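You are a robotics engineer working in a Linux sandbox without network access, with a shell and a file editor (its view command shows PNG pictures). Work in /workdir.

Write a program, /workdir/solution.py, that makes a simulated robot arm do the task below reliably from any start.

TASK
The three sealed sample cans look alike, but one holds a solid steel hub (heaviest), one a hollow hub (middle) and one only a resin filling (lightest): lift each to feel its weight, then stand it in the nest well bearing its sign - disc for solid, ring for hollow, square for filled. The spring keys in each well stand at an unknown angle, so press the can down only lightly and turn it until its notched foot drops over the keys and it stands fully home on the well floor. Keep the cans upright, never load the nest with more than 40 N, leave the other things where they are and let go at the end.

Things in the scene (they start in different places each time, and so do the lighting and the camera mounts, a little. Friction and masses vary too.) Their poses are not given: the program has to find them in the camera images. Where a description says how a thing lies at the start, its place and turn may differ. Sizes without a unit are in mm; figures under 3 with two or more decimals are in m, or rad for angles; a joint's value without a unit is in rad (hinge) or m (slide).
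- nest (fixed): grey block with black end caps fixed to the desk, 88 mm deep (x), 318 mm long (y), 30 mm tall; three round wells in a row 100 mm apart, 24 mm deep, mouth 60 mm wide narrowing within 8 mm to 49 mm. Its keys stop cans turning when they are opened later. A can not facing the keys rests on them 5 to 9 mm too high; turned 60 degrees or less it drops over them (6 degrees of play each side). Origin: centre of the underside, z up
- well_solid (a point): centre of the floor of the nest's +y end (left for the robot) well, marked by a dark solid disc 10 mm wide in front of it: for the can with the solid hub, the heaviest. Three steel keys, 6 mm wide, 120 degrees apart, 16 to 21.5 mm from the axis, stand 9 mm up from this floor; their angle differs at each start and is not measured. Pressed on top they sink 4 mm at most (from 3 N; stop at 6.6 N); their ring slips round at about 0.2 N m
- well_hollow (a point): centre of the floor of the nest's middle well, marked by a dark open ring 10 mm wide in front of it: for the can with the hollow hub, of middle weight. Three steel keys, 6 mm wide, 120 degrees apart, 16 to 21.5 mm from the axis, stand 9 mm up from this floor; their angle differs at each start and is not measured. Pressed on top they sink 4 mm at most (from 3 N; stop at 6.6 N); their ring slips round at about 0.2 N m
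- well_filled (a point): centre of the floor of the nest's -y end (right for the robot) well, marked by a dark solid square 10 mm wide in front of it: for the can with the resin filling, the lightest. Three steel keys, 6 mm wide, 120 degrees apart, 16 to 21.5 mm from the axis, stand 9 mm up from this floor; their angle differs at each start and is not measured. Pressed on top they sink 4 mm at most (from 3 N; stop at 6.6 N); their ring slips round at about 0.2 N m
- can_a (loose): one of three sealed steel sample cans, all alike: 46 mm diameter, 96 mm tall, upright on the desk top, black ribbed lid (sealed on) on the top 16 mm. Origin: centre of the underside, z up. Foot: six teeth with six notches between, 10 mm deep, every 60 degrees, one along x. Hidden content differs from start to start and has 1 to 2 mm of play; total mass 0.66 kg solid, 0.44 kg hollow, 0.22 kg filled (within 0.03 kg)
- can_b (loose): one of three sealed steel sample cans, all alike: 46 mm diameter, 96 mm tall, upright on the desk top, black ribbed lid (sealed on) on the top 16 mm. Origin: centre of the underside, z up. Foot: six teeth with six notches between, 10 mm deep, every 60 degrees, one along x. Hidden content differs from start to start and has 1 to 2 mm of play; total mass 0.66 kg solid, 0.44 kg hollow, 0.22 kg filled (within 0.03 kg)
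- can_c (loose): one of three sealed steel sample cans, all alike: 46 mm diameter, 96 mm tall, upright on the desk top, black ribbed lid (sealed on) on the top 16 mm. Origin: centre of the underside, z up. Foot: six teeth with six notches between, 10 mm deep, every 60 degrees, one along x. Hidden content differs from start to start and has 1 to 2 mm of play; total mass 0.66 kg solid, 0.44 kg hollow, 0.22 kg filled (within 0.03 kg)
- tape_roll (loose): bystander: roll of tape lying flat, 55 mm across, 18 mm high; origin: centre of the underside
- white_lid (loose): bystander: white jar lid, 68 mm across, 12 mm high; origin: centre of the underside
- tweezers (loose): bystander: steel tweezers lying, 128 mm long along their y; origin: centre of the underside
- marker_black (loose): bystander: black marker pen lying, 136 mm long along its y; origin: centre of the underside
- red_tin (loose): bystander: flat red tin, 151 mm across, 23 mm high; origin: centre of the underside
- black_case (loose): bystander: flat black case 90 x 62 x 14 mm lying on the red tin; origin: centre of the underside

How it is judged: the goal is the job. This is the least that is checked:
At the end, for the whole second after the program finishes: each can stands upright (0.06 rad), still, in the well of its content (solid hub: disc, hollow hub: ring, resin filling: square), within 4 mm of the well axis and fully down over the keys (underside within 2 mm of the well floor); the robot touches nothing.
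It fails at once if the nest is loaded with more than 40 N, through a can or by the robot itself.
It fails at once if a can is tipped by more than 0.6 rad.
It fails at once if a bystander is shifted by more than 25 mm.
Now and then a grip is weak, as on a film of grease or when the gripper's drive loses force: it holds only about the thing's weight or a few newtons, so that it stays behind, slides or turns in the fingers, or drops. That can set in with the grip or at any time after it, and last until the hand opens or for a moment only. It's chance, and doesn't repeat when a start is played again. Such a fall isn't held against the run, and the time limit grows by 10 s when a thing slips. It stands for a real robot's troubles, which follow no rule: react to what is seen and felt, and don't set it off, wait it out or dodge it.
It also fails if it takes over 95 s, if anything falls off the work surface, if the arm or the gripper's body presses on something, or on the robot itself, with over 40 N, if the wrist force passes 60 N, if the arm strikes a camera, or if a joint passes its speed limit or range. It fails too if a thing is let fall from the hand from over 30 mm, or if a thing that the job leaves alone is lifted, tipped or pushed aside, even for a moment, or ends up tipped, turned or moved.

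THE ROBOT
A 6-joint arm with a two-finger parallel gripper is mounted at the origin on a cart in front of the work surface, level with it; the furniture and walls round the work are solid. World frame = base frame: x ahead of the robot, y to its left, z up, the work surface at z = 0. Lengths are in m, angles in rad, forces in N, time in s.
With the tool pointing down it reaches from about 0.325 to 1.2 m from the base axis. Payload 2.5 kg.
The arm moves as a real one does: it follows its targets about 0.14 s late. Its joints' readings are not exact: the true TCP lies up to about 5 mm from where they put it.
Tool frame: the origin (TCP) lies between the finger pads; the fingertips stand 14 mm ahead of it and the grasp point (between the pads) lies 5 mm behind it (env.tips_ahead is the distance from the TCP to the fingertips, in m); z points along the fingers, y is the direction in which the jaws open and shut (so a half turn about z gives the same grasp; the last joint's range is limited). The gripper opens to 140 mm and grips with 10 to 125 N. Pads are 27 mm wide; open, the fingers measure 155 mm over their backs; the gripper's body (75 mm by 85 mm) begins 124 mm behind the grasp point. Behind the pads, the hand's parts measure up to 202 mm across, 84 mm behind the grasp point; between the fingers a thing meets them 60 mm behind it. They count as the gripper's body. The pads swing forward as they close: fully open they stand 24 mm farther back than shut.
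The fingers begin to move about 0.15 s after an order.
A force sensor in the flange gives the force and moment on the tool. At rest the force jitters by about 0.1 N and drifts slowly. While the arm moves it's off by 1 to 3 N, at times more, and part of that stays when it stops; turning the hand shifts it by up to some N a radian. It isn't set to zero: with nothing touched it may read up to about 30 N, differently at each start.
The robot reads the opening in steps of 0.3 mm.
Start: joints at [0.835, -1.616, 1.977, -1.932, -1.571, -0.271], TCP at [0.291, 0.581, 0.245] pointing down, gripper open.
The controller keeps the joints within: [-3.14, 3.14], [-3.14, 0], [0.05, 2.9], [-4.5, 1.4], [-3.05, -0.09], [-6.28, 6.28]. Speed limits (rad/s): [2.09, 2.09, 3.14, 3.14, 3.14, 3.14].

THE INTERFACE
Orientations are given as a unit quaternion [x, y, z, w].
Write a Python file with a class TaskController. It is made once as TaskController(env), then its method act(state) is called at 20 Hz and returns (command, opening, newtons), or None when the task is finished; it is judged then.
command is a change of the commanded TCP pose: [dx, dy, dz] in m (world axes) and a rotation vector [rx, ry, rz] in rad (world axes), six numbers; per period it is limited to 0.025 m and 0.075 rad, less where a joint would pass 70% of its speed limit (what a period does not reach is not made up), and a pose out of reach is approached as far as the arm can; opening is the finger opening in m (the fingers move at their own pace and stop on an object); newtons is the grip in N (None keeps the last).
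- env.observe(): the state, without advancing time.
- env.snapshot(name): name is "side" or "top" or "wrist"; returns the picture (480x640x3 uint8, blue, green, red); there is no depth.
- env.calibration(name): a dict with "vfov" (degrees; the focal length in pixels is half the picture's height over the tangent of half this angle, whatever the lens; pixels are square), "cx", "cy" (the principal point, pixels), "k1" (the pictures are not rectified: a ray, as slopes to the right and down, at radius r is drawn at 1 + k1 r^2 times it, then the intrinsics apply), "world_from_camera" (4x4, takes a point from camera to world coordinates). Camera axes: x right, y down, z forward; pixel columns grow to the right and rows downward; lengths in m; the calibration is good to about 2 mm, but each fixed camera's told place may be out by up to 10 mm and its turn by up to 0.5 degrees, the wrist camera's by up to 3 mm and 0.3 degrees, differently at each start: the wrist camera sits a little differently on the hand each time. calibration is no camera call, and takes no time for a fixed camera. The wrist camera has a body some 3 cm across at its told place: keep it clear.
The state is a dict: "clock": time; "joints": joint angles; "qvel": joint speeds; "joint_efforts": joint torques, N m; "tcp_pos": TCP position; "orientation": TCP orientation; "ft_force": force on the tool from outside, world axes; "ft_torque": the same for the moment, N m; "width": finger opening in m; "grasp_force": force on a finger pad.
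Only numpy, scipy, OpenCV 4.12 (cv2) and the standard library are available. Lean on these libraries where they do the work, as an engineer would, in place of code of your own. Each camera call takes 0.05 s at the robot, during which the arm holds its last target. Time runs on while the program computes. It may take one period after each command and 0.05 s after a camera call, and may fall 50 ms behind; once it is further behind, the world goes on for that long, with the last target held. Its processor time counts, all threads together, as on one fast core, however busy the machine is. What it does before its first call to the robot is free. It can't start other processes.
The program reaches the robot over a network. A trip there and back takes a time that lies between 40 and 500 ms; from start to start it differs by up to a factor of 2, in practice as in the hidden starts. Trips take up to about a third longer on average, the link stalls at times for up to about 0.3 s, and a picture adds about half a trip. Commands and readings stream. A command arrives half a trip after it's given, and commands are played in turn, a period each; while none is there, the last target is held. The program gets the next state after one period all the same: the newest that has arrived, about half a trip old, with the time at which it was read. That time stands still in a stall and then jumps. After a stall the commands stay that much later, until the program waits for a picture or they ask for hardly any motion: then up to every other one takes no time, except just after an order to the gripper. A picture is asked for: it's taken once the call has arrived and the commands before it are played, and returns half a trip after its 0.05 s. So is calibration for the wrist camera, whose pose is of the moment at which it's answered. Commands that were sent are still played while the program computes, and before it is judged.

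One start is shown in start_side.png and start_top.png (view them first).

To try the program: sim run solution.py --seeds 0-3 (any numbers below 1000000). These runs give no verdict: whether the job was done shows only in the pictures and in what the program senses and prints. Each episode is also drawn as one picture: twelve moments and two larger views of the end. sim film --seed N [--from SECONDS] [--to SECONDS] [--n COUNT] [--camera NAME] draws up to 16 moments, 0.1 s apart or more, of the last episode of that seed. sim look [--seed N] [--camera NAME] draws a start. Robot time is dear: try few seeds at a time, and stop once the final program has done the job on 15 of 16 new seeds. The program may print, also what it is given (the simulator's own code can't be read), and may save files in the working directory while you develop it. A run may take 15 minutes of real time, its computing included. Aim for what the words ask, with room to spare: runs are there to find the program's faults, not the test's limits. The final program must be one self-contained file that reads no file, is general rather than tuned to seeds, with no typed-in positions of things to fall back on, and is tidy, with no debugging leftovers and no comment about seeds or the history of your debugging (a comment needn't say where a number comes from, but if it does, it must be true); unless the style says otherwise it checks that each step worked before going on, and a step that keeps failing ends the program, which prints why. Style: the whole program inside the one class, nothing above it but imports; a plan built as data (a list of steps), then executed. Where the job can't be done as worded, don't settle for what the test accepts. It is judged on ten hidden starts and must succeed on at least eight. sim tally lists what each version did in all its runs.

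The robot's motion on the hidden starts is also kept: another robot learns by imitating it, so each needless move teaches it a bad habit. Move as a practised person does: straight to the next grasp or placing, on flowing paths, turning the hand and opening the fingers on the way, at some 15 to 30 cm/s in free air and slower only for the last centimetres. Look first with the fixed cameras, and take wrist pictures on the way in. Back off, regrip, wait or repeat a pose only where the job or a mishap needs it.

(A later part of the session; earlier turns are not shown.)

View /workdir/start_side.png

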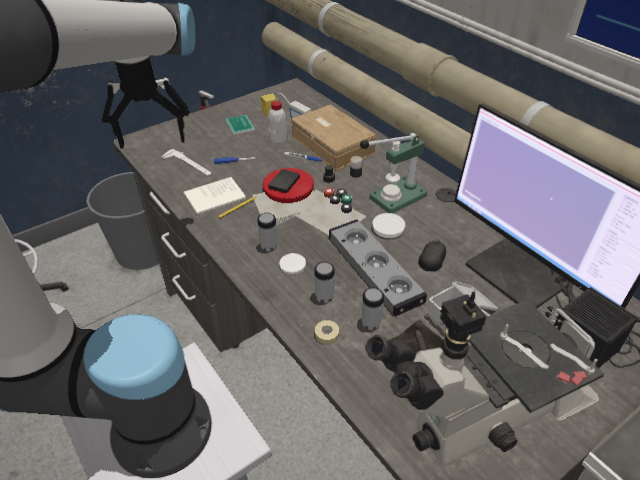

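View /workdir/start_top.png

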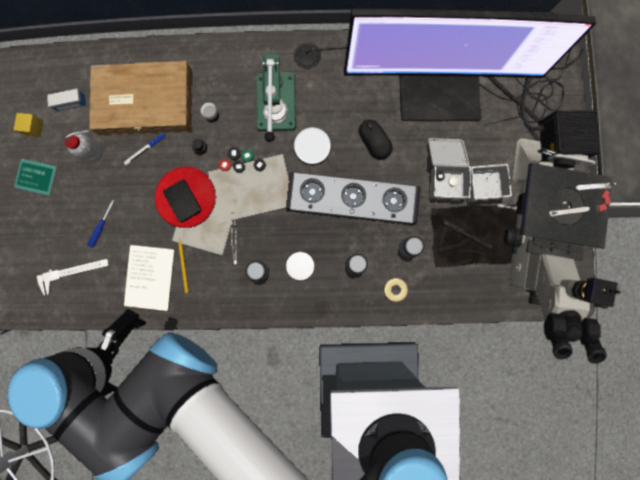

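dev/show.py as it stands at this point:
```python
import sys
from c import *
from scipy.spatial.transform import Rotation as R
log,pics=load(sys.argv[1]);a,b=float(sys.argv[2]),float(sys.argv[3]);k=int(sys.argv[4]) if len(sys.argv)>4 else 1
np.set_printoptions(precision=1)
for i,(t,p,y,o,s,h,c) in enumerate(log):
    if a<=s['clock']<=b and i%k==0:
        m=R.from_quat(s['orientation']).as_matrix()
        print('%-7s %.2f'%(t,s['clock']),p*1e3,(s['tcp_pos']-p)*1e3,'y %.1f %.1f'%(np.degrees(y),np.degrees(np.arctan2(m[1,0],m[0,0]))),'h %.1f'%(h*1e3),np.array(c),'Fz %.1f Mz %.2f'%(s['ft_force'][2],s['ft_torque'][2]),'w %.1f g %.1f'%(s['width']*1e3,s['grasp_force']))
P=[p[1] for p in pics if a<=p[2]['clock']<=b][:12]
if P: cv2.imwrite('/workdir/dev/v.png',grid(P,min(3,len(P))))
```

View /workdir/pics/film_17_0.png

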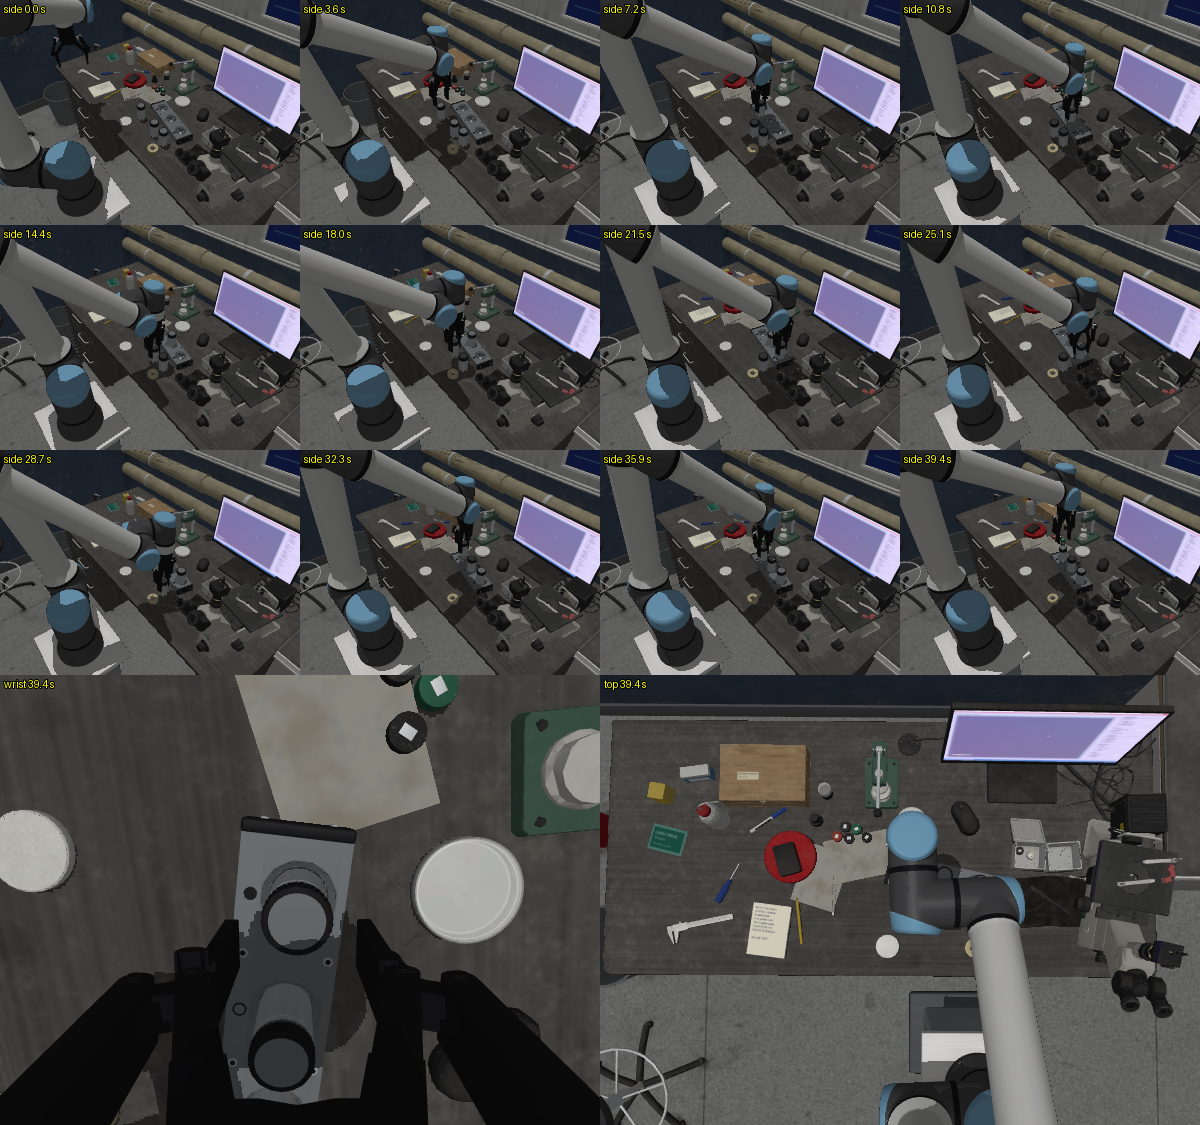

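```bash
cd /workdir/dev; for f in logs/3048_23763.pkl logs/668_23763.pkl; do python3 show.py $f 0 50 | grep -E "^(turn|lower)" | cut -d' ' -f1-5 --complement | sed 's/.*\] y/y/' | awk 'NR%2==0'; echo; done; python3 show.py logs/668_23763.pkl 3.7 6
```

```text
y 97.4 97.4 h 5.8 [ 0.9  0.1 -0.3] Fz -12.8 Mz -0.03 w 44.9 g 39.8
y 97.4 97.4 h 4.6 [ 1.  -0.  -0.4] Fz -12.7 Mz -0.02 w 44.9 g 39.8
y 97.4 97.4 h 3.4 [ 1.3 -0.1 -0.4] Fz -12.4 Mz -0.02 w 44.9 g 39.8
y 97.4 97.4 h 2.2 [ 1.9 -0.2 -0.4] Fz -11.8 Mz 0.00 w 44.9 g 39.8
y 97.4 97.4 h 1.4 [ 1.9 -0.3 -0.5] Fz -11.8 Mz 0.00 w 44.9 g 39.8
y 97.4 97.4 h 0.8 [ 2.2 -0.3 -0.4] Fz -11.5 Mz 0.01 w 44.9 g 39.8
y 97.4 97.4 h 0.6 [ 2.4 -0.3 -0.4] Fz -11.3 Mz 0.02 w 44.9 g 39.8
y 97.0 97.4 h 7.0 [ 3.6 -2.   0.2] Fz -7.4 Mz -0.05 w 44.9 g 39.8
y 94.9 97.4 h 7.0 [ 4.4 -2.3  0.1] Fz -6.5 Mz -0.05 w 44.9 g 39.8
y 91.7 97.3 h 7.0 [ 4.9 -1.6  0.2] Fz -6.0 Mz -0.03 w 44.9 g 39.8
y 88.6 96.3 h 7.0 [ 5.2 -0.5  0.3] Fz -5.7 Mz -0.01 w 44.9 g 39.8
y 85.4 95.3 h 7.0 [ 4.3 -0.2  0.3] Fz -6.7 Mz -0.02 w 44.9 g 39.8
y 82.3 95.3 h 7.0 [ 4.3 -0.2  0.3] Fz -6.7 Mz -0.02 w 44.9 g 39.8
y 79.1 89.3 h 7.0 [ 4.6 -0.1  0.2] Fz -6.3 Mz -0.03 w 44.9 g 39.8
y 76.0 88.2 h 7.0 [ 4.8 -0.1  0.3] Fz -6.1 Mz -0.02 w 44.9 g 39.8
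y 72.8 86.2 h 7.0 [4.8 0.  0.2] Fz -6.1 Mz -0.01 w 44.9 g 39.8
y 69.7 83.3 h 7.0 [4.3 0.1 0. ] Fz -6.7 Mz -0.01 w 44.9 g 39.8
y 66.5 80.2 h 7.0 [ 4.3 -0.1  0.1] Fz -6.6 Mz -0.01 w 44.9 g 39.8
y 63.4 77.1 h 7.0 [ 4.  -1.  -0.4] Fz -6.9 Mz -0.04 w 44.9 g 39.8
y 63.5 74.2 h 7.0 [-0.   0.1  0. ] Fz -10.9 Mz -0.06 w 44.9 g 39.6
y 66.9 71.0 h 7.0 [ 0.   0.1 -0. ] Fz -10.9 Mz -0.05 w 44.9 g 39.6
y 66.9 67.6 h 5.8 [-0.1  0.   0.1] Fz -11.0 Mz -0.05 w 44.9 g 39.6
y 66.9 64.3 h 4.6 [-0.1  1.3 -0.4] Fz -11.0 Mz -0.02 w 44.9 g 39.6
y 66.9 64.0 h 3.4 [ 0.1  0.8 -0.2] Fz -10.8 Mz -0.03 w 44.9 g 39.6
y 66.9 65.7 h 2.2 [-0.1  0.1  0.1] Fz -11.0 Mz -0.06 w 44.9 g 39.6
y 66.9 66.6 h 1.4 [0.1 0.1 0. ] Fz -10.8 Mz -0.05 w 44.9 g 39.6
y 66.9 66.8 h 0.8 [0.2 0.  0. ] Fz -10.7 Mz -0.06 w 44.9 g 39.6
y 66.9 66.9 h 0.6 [-0.2  0.1  0. ] Fz -11.1 Mz -0.05 w 44.9 g 39.6
y 66.9 66.9 h 0.6 [-0.5  0.1  0. ] Fz -11.4 Mz -0.05 w 44.9 g 39.6
y 97.0 97.5 h 7.0 [ 4.5 -2.5 -0.4] Fz -10.5 Mz -0.05 w 44.9 g 40.2
y 94.9 97.5 h 7.0 [ 4.7 -2.8 -0.4] Fz -10.4 Mz -0.04 w 44.9 g 40.3
y 91.7 97.4 h 7.0 [ 5.  -2.7 -0.3] Fz -10.1 Mz -0.02 w 44.9 g 40.3
y 88.6 96.5 h 7.0 [ 4.9 -0.9  0. ] Fz -10.1 Mz 0.01 w 44.9 g 40.3
y 85.4 94.1 h 7.0 [5.2 0.1 0.2] Fz -9.8 Mz 0.01 w 44.9 g 40.3
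y 82.3 90.9 h 7.0 [ 4.7 -0.1  0.1] Fz -10.4 Mz 0.00 w 44.9 g 40.3
y 79.1 87.8 h 7.0 [-0.1  0.7  0.1] Fz -15.1 Mz -0.05 w 44.9 g 40.0
y 82.6 85.0 h 7.0 [ 0.1 -0.  -0. ] Fz -15.0 Mz -0.05 w 44.9 g 40.0
y 84.3 82.1 h 6.4 [-0.2  0.1  0.1] Fz -15.2 Mz -0.07 w 44.9 g 40.0
y 84.3 81.3 h 5.2 [ 0.1 -0.   0. ] Fz -14.9 Mz -0.07 w 44.9 g 40.0
y 84.3 83.1 h 4.0 [0.5 0.  0. ] Fz -14.5 Mz -0.06 w 44.9 g 40.0
y 84.3 84.0 h 2.8 [0.7 0.  0.1] Fz -14.4 Mz -0.04 w 44.9 g 40.0
y 84.3 84.2 h 1.7 [0.8 0.1 0. ] Fz -14.3 Mz -0.05 w 44.9 g 40.0
y 84.3 84.3 h 1.1 [0.3 0.1 0. ] Fz -14.8 Mz -0.06 w 44.9 g 40.0
y 84.3 84.3 h 0.6 [-0.2  0.1  0.1] Fz -15.2 Mz -0.05 w 44.9 g 40.0
y 84.3 84.3 h 0.6 [-0.5 -0.   0. ] Fz -15.5 Mz -0.05 w 44.9 g 40.0

y 119.5 120.8 h 7.0 [ 5.  -2.5 -0.5] Fz -1.8 Mz -0.03 w 44.9 g 40.1
y 116.7 120.8 h 7.0 [ 5.4 -2.8 -0.5] Fz -1.4 Mz -0.02 w 44.9 g 40.1
y 113.5 120.0 h 7.0 [ 5.2 -0.6  0.3] Fz -1.6 Mz -0.02 w 44.9 g 40.1
y 110.4 117.9 h 7.0 [4.9 0.1 0.3] Fz -1.9 Mz -0.01 w 44.9 g 40.1
y 107.2 115.1 h 7.0 [4.8 0.1 0.2] Fz -2.0 Mz -0.01 w 44.9 g 40.1
y 104.1 112.0 h 7.0 [4.5 0.1 0.1] Fz -2.3 Mz -0.01 w 44.9 g 40.1
y 100.9 108.9 h 7.0 [4.7 0.1 0.1] Fz -2.1 Mz 0.00 w 44.9 g 40.1
y 97.8 105.7 h 7.0 [ 4.3 -0.   0.1] Fz -2.5 Mz 0.00 w 44.9 g 40.1
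y 94.6 102.6 h 7.0 [ 3.9 -0.2  0.1] Fz -2.9 Mz -0.00 w 44.9 g 40.1
y 91.5 99.4 h 7.0 [ 3.6 -1.6 -0.8] Fz -3.2 Mz -0.03 w 44.9 g 40.1
y 91.4 96.3 h 7.0 [-0.1 -0.1  0.1] Fz -7.0 Mz -0.05 w 44.9 g 39.8
y 94.5 93.4 h 7.0 [0.1 0.  0.1] Fz -6.7 Mz -0.05 w 44.9 g 39.8
y 94.5 91.8 h 5.8 [0.5 0.  0.1] Fz -6.3 Mz -0.08 w 44.9 g 39.8
y 94.5 93.3 h 4.6 [ 0.5 -0.   0.1] Fz -6.3 Mz -0.04 w 44.9 g 39.8
y 94.5 94.2 h 3.4 [-0.1 -0.   0. ] Fz -6.9 Mz -0.04 w 44.9 g 39.8
y 94.5 94.4 h 2.2 [-0.1 -0.   0.1] Fz -6.9 Mz -0.05 w 44.9 g 39.8
y 94.5 94.5 h 1.4 [-0.1 -0.   0. ] Fz -6.9 Mz -0.04 w 44.9 g 39.8
y 94.5 94.5 h 0.8 [ 0.3 -0.   0.1] Fz -6.6 Mz -0.05 w 44.9 g 39.8
y 94.5 94.5 h 0.6 [ 0.4 -0.   0.1] Fz -6.4 Mz -0.05 w 44.9 g 39.8
y 120.5 121.0 h 7.0 [ 5.  -2.5 -0.2] Fz 0.3 Mz -0.04 w 44.9 g 39.9
y 118.4 121.0 h 7.0 [ 5.5 -2.7 -0.2] Fz 0.8 Mz -0.04 w 44.9 g 40.0
y 115.2 120.6 h 7.0 [ 5.1 -2.1  0. ] Fz 0.4 Mz 0.01 w 44.9 g 40.0
y 112.1 119.0 h 7.0 [ 4.8 -0.5  0.3] Fz 0.1 Mz 0.02 w 44.9 g 40.0
y 108.9 116.4 h 7.0 [ 6.3 -0.1  0.2] Fz 1.5 Mz 0.02 w 44.9 g 40.0
y 105.8 113.4 h 7.0 [ 6.3 -0.   0.1] Fz 1.6 Mz 0.03 w 44.9 g 40.0
y 102.6 110.3 h 7.0 [ 5.1 -0.   0.1] Fz 0.4 Mz 0.02 w 44.9 g 40.0
y 99.5 107.4 h 7.0 [ 5.9 -0.   0.2] Fz 1.2 Mz 0.02 w 44.9 g 40.0
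y 96.3 104.0 h 7.0 [5.4 0.  0.2] Fz 0.7 Mz 0.00 w 44.9 g 40.0
y 93.2 101.1 h 7.0 [ 5.1 -0.   0.2] Fz 0.4 Mz -0.00 w 44.9 g 40.0
y 90.0 97.7 h 7.0 [5.1 0.  0.1] Fz 0.4 Mz -0.00 w 44.9 g 40.0
y 86.9 94.6 h 7.0 [6.  0.1 0.1] Fz 1.3 Mz 0.00 w 44.9 g 40.0
y 83.7 91.4 h 7.0 [4.8 0.1 0.1] Fz 0.1 Mz -0.00 w 44.9 g 40.0
y 80.6 88.3 h 7.0 [5.1 0.2 0. ] Fz 0.3 Mz 0.00 w 44.9 g 40.0
y 77.4 85.3 h 7.0 [ 5.4  0.4 -0.3] Fz 0.7 Mz -0.01 w 44.9 g 40.0
y 74.3 82.2 h 7.0 [ 4.7  1.  -2.7] Fz -0.0 Mz -0.01 w 44.9 g 40.0
y 74.3 79.3 h 7.0 [-0.1 -0.   0. ] Fz -4.8 Mz -0.06 w 44.9 g 39.7
y 77.6 75.9 h 7.0 [0.3 0.  0. ] Fz -4.4 Mz -0.07 w 44.9 g 39.7
y 77.6 74.6 h 5.8 [-0.3  0.   0. ] Fz -5.0 Mz -0.08 w 44.9 g 39.7
y 77.6 76.2 h 4.6 [ 0.4  0.1 -0. ] Fz -4.4 Mz -0.07 w 44.9 g 39.7
y 77.6 77.2 h 3.4 [0.4 0.1 0. ] Fz -4.3 Mz -0.07 w 44.9 g 39.7
y 77.6 77.5 h 2.2 [0.3 0.  0. ] Fz -4.4 Mz -0.06 w 44.9 g 39.7
y 77.6 77.6 h 1.4 [0.7 0.  0. ] Fz -4.0 Mz -0.06 w 44.9 g 39.7
y 77.6 77.6 h 0.8 [ 0.2  0.  -0. ] Fz -4.5 Mz -0.06 w 44.9 g 39.7
y 77.6 77.6 h 0.6 [0. 0. 0.] Fz -4.7 Mz -0.05 w 44.9 g 39.7
y 119.7 121.0 h 7.0 [ 4.5 -2.2 -1.4] Fz -4.4 Mz -0.04 w 44.9 g 40.3
y 116.9 121.0 h 7.0 [ 5.3 -2.3 -1.4] Fz -3.6 Mz -0.02 w 44.9 g 40.4
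y 113.7 120.1 h 7.0 [ 5.2 -0.9 -0.5] Fz -3.6 Mz 0.01 w 44.9 g 40.3
y 110.6 118.1 h 7.0 [ 4.7 -0.   0.1] Fz -4.1 Mz 0.01 w 44.9 g 40.3
y 107.4 115.2 h 7.0 [4.5 0.1 0.1] Fz -4.3 Mz 0.01 w 44.9 g 40.3
y 104.3 112.4 h 7.0 [5.5 0.1 0.1] Fz -3.3 Mz 0.01 w 44.9 g 40.3
y 101.1 109.0 h 7.0 [5.1 0.  0.1] Fz -3.7 Mz 0.00 w 44.9 g 40.3
y 98.0 105.9 h 7.0 [5.2 0.  0.1] Fz -3.6 Mz 0.01 w 44.9 g 40.3
y 94.8 102.8 h 7.0 [5.2 0.  0.2] Fz -3.6 Mz 0.00 w 44.9 g 40.3
y 91.7 99.9 h 7.0 [ 4.5 -0.1 -0.5] Fz -4.3 Mz -0.03 w 44.9 g 40.3
y 91.6 96.4 h 7.0 [ 0.3 -0.1  0.4] Fz -8.6 Mz -0.05 w 44.9 g 40.1
y 94.7 93.3 h 7.0 [0.5 0.  0. ] Fz -8.3 Mz -0.06 w 44.9 g 40.1
y 94.7 92.0 h 5.8 [0.2 0.  0. ] Fz -8.6 Mz -0.05 w 44.9 g 40.1
y 94.7 93.4 h 4.6 [0.5 0.  0. ] Fz -8.3 Mz -0.06 w 44.9 g 40.1
y 94.7 94.3 h 3.4 [0.6 0.1 0.1] Fz -8.2 Mz -0.05 w 44.9 g 40.1
y 94.7 94.6 h 2.2 [ 1.  -0.   0.1] Fz -7.9 Mz -0.05 w 44.9 g 40.1
y 94.7 94.7 h 1.4 [0.3 0.  0. ] Fz -8.5 Mz -0.03 w 44.9 g 40.1
y 94.7 94.7 h 0.8 [0.1 0.  0.1] Fz -8.7 Mz -0.06 w 44.9 g 40.1
y 94.7 94.7 h 0.6 [0.3 0.  0. ] Fz -8.5 Mz -0.04 w 44.9 g 40.1

grip    3.73 [415.2 286.4  55.1] [-0.1 -0.   0.1] y 121.3 121.3 h 0.0 [0 0 0] Fz -2.8 Mz -0.05 w 76.0 g 0.0
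grip    3.78 [415.2 286.4  55.1] [-0.  -0.   0.1] y 121.3 121.3 h 0.0 [0 0 0] Fz -2.8 Mz -0.05 w 76.0 g 0.0
grip    3.83 [415.2 286.4  55.1] [-0. -0.  0.] y 121.3 121.3 h 0.0 [0 0 0] Fz -2.9 Mz -0.04 w 76.0 g 0.0
grip    3.88 [415.2 286.4  55.1] [-0. -0.  0.] y 121.3 121.3 h 0.0 [0 0 0] Fz -2.9 Mz -0.05 w 70.1 g 0.0
grip    3.93 [415.2 286.4  55.1] [-0. -0.  0.] y 121.3 121.3 h 0.0 [0 0 0] Fz -2.8 Mz -0.05 w 57.9 g 0.0
grip    3.98 [415.2 286.4  55.1] [ 0. -0.  0.] y 121.3 121.3 h 0.0 [0 0 0] Fz -2.8 Mz -0.04 w 47.4 g 0.0
grip    4.03 [415.2 286.4  55.1] [0.2 0.1 0.2] y 121.3 121.3 h 0.0 [0 0 0] Fz -1.3 Mz -0.03 w 44.9 g 39.5
weigh   4.08 [415.2 286.4  55.4] [ 0.2  0.1 -0.2] y 121.3 121.3 h 0.0 [0 0 0] Fz -1.6 Mz -0.03 w 44.9 g 39.5
weigh   4.28 [415.2 286.4  56.9] [ 0.2  0.1 -1.7] y 121.3 121.3 h 0.0 [0 0 0] Fz -1.9 Mz -0.03 w 44.9 g 39.5
weigh   4.33 [415.2 286.4  60.1] [ 0.2  0.1 -4.9] y 121.3 121.3 h 0.0 [0 0 0] Fz -1.8 Mz -0.02 w 44.9 g 39.5
weigh   4.38 [415.2 286.4  65.1] [ 0.2  0.1 -9.8] y 121.3 121.3 h 0.0 [0 0 0] Fz -4.9 Mz -0.04 w 44.9 g 39.6
weigh   4.42 [415.2 286.4  71.2] [ -0.1   0.  -15.8] y 121.3 121.3 h 0.0 [0 0 0] Fz -7.6 Mz -0.03 w 44.9 g 39.8
weigh   4.48 [415.2 286.4  77.6] [ -0.5  -0.1 -21.3] y 121.3 121.3 h 0.0 [0 0 0] Fz -8.1 Mz -0.04 w 44.9 g 39.8
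weigh   4.53 [415.2 286.4  84. ] [ -0.6  -0.2 -26. ] y 121.3 121.3 h 0.0 [0 0 0] Fz -8.4 Mz -0.04 w 44.9 g 39.8
weigh   4.58 [415.2 286.4  90.1] [ -0.6  -0.2 -28.1] y 121.3 121.3 h 0.0 [0 0 0] Fz -7.5 Mz -0.04 w 44.9 g 39.8
weigh   4.63 [415.2 286.4  95.1] [ -0.6  -0.2 -28.3] y 121.3 121.3 h 0.0 [0 0 0] Fz -7.6 Mz -0.03 w 44.9 g 39.8
weigh   4.68 [415.2 286.4  98.3] [ -0.5  -0.1 -25.9] y 121.3 121.3 h 0.0 [0 0 0] Fz -7.8 Mz -0.04 w 44.9 g 39.8
weigh   4.73 [415.2 286.4  99.7] [ -0.4  -0.1 -21.4] y 121.3 121.3 h 0.0 [0 0 0] Fz -6.6 Mz -0.04 w 44.9 g 39.8
weigh   4.78 [415.2 286.4 100.1] [ -0.3  -0.1 -15.9] y 121.3 121.3 h 0.0 [0 0 0] Fz -6.7 Mz -0.04 w 44.9 g 39.8
weigh   4.83 [415.2 286.4 100.1] [ -0.1  -0.  -10.6] y 121.3 121.3 h 0.0 [0 0 0] Fz -5.5 Mz -0.04 w 44.9 g 39.8
weigh   4.88 [415.2 286.4 100.1] [-0.  -0.  -6.4] y 121.3 121.3 h 0.0 [0 0 0] Fz -4.7 Mz -0.03 w 44.9 g 38.6
weigh   4.92 [415.2 286.4 100.1] [-0.1 -0.  -4. ] y 121.3 121.3 h 0.0 [0 0 0] Fz -6.2 Mz -0.03 w 44.6 g 43.3
weigh   4.98 [415.2 286.4 100.1] [-0.1 -0.  -1.9] y 121.3 121.3 h 0.0 [0 0 0] Fz -6.1 Mz -0.04 w 44.6 g 43.3
weigh   5.03 [415.2 286.4 100.1] [-0.1 -0.  -1.1] y 121.3 121.3 h 0.0 [0 0 0] Fz -6.4 Mz -0.04 w 44.6 g 43.3
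weigh   5.08 [415.2 286.4 100.1] [-0.2 -0.  -0.7] y 121.3 121.3 h 0.0 [0 0 0] Fz -6.7 Mz -0.05 w 44.6 g 43.3
weigh   5.13 [415.2 286.4 100.1] [-0.3 -0.1 -0.5] y 121.3 121.3 h 0.0 [0 0 0] Fz -6.6 Mz -0.04 w 44.6 g 43.3
weigh   5.18 [415.2 286.4 100.1] [-0.3 -0.1 -0.4] y 121.3 121.3 h 0.0 [0 0 0] Fz -6.4 Mz -0.05 w 44.6 g 43.3
weigh   5.23 [415.2 286.4 100.1] [-0.3 -0.1 -0.4] y 121.3 121.3 h 0.0 [0 0 0] Fz -6.5 Mz -0.05 w 44.6 g 43.3
weigh   5.28 [415.2 286.4 100.1] [-0.3 -0.1 -0.3] y 121.3 121.3 h 0.0 [0 0 0] Fz -6.8 Mz -0.04 w 44.6 g 43.3
weigh   5.33 [415.2 286.4 100.1] [-0.3 -0.1 -0.3] y 121.3 121.3 h 0.0 [0 0 0] Fz -6.8 Mz -0.05 w 44.6 g 43.3
weigh   5.38 [415.2 286.4 100.1] [-0.3 -0.1 -0.3] y 121.3 121.3 h 0.0 [0 0 0] Fz -6.4 Mz -0.03 w 44.6 g 43.3
recover 5.43 [415.1 286.4 100. ] [-0.3 -0.1 -0.2] y 121.3 121.3 h 0.0 [0 0 0] Fz -6.6 Mz -0.05 w 44.6 g 43.3
recover 5.62 [415.  286.4  99.9] [-0.2 -0.1 -0.2] y 121.3 121.3 h 0.0 [0 0 0] Fz -6.6 Mz -0.04 w 44.6 g 43.3
recover 5.66 [414.9 286.3  99.8] [-0.1 -0.  -0.1] y 121.3 121.3 h 0.0 [0 0 0] Fz -6.4 Mz -0.04 w 44.6 g 43.3
recover 5.72 [414.9 286.3  99.8] [-0. -0. -0.] y 121.3 121.3 h 0.0 [0 0 0] Fz -6.6 Mz -0.05 w 44.6 g 43.3
recover 5.77 [414.9 286.3  99.5] [-0.1 -0.   0.2] y 121.3 121.3 h 0.0 [0 0 0] Fz -6.7 Mz -0.04 w 44.6 g 43.3
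recover 5.96 [414.9 286.3  98.5] [-0.3 -0.1  0.9] y 121.3 121.3 h 0.0 [0 0 0] Fz -6.6 Mz -0.04 w 44.6 g 43.3
```

```bash
cd /workdir; cat solution.py dev/wrap.txt > dev/mu.py; cat >> dev/mu.py <<'E'
_L=TaskController
class TaskController(_L):
    def carry(s,can):
        w0=s.tool_wrench(list(s.recent)); s.holding=False; s.newtons=12
        yield from s.pause(.6)
        print('shift',s.see_in_hand(can,s.wrist_view()),s.state['grasp_force'],s.state['width'])
        yield from s.move_can(can,np.r_[can.foot[:2],can.desk+.001],.1)
        out=[]
        for i in range(50):
            f=-(s.tool_wrench([s.state])-w0)[2]; out.append(round(f,1))
            if f>38: break
            yield from s.step_to(s.target-(0,0,.0001 if i<30 else .0007))
        print(np.array(out).tolist(),s.state['grasp_force'])
        raise s.Failure('end')
E
sim run dev/mu.py --seeds 2-4
```

```text
seed 2: ran (11.52 s, 0.15 s of it while the program computed)
  peaks (forces smoothed over 0.04 s; joint_speed as a share of its limit): {'wrist_N': 50.71, 'joint_speed': 0.29}
  printed:
    log /workdir/dev/logs/232_23940.pkl
    nest 47 36 11 [-1.2  0.7  0.3 -5.7]
    Can 3 weighs 0.643 kg: solid
    shift 4.289885662397572e-05 40.00409554399084 0.04488
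    [-0.8, -1.4, -0.9, -1.6, -1.1, -0.3, 0.3, -0.1, -0.1, -0.0, -0.1, 0.3, -0.3, -0.2, 2.7, 4.9, 7.1, 9.2, 11.7, 14.1, 15.8, 18.2, 18.2, 18.2, 24.7, 25.4, 28.1, 30.2, 32.0, 34.5, 36.7, 38.9] 42.984049210790545
    Stopped: end
seed 3: ran (10.05 s, 0.17 s of it while the program computed)
  peaks (forces smoothed over 0.04 s; joint_speed as a share of its limit): {'wrist_N': 40.55, 'joint_speed': 0.39}
  printed:
    log /workdir/dev/logs/2643_23940.pkl
    nest 38 32 6 [-1.9  0.5 -0.5 -8.3]
    Can 3 weighs 0.412 kg: hollow
    shift 3.7286089947330375e-05 39.811712545785554 0.04488
    [-0.5, -0.0, -0.4, -0.0, -0.2, -0.2, 0.4, 0.5, 0.7, 0.6, 0.5, 0.5, 0.8, 0.5, 0.6, 3.1, 6.1, 7.9, 10.4, 13.2, 15.5, 16.6, 19.7, 21.9, 24.0, 27.0, 29.2, 31.4, 33.6, 36.0, 38.9] 42.57957295711178
    Stopped: end
seed 4: ran (13.34 s, 0.15 s of it while the program computed)
  peaks (forces smoothed over 0.04 s; joint_speed as a share of its limit): {'wrist_N': 44.48, 'joint_speed': 0.36}
  printed:
    log /workdir/dev/logs/6840_23940.pkl
    nest 1 0 1 [-9.   0.1 -0.  -0.1]
    3.9 s, can 3, weigh: the grip is weak
    rec [ 4.064e-01  4.008e-01 -1.000e-04] [-0.0001 -0.0002 -0.0505] 19.252244167903427 0.04539
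    5.4 s, can 3, weigh: the grip is weak
    rec [ 0.4064  0.4008 -0.0005] [-0.0001 -0.0001 -0.0504] 5.764577519585146 0.045645000000000005
    Can 3 weighs 0.669 kg: solid
    shift 2.4522707514485878e-05 40.038599639883614 0.04488
    [-0.2, -0.4, 0.2, 0.0, 0.2, 0.7, 1.0, 0.9, 0.9, 1.2, 1.1, 1.1, 1.1, 1.2, 3.5, 5.6, 8.7, 11.1, 13.6, 16.2, 19.0, 21.3, 23.9, 26.3, 28.9, 31.3, 33.6, 36.3, 38.7] 42.86499013636785
    Stopped: end
seed 2 drawn, picture: /workdir/pics/film_20_2.png
seed 3 drawn, picture: /workdir/pics/film_20_3.png
seed 4 drawn, picture: /workdir/pics/film_20_4.png
3 run
```

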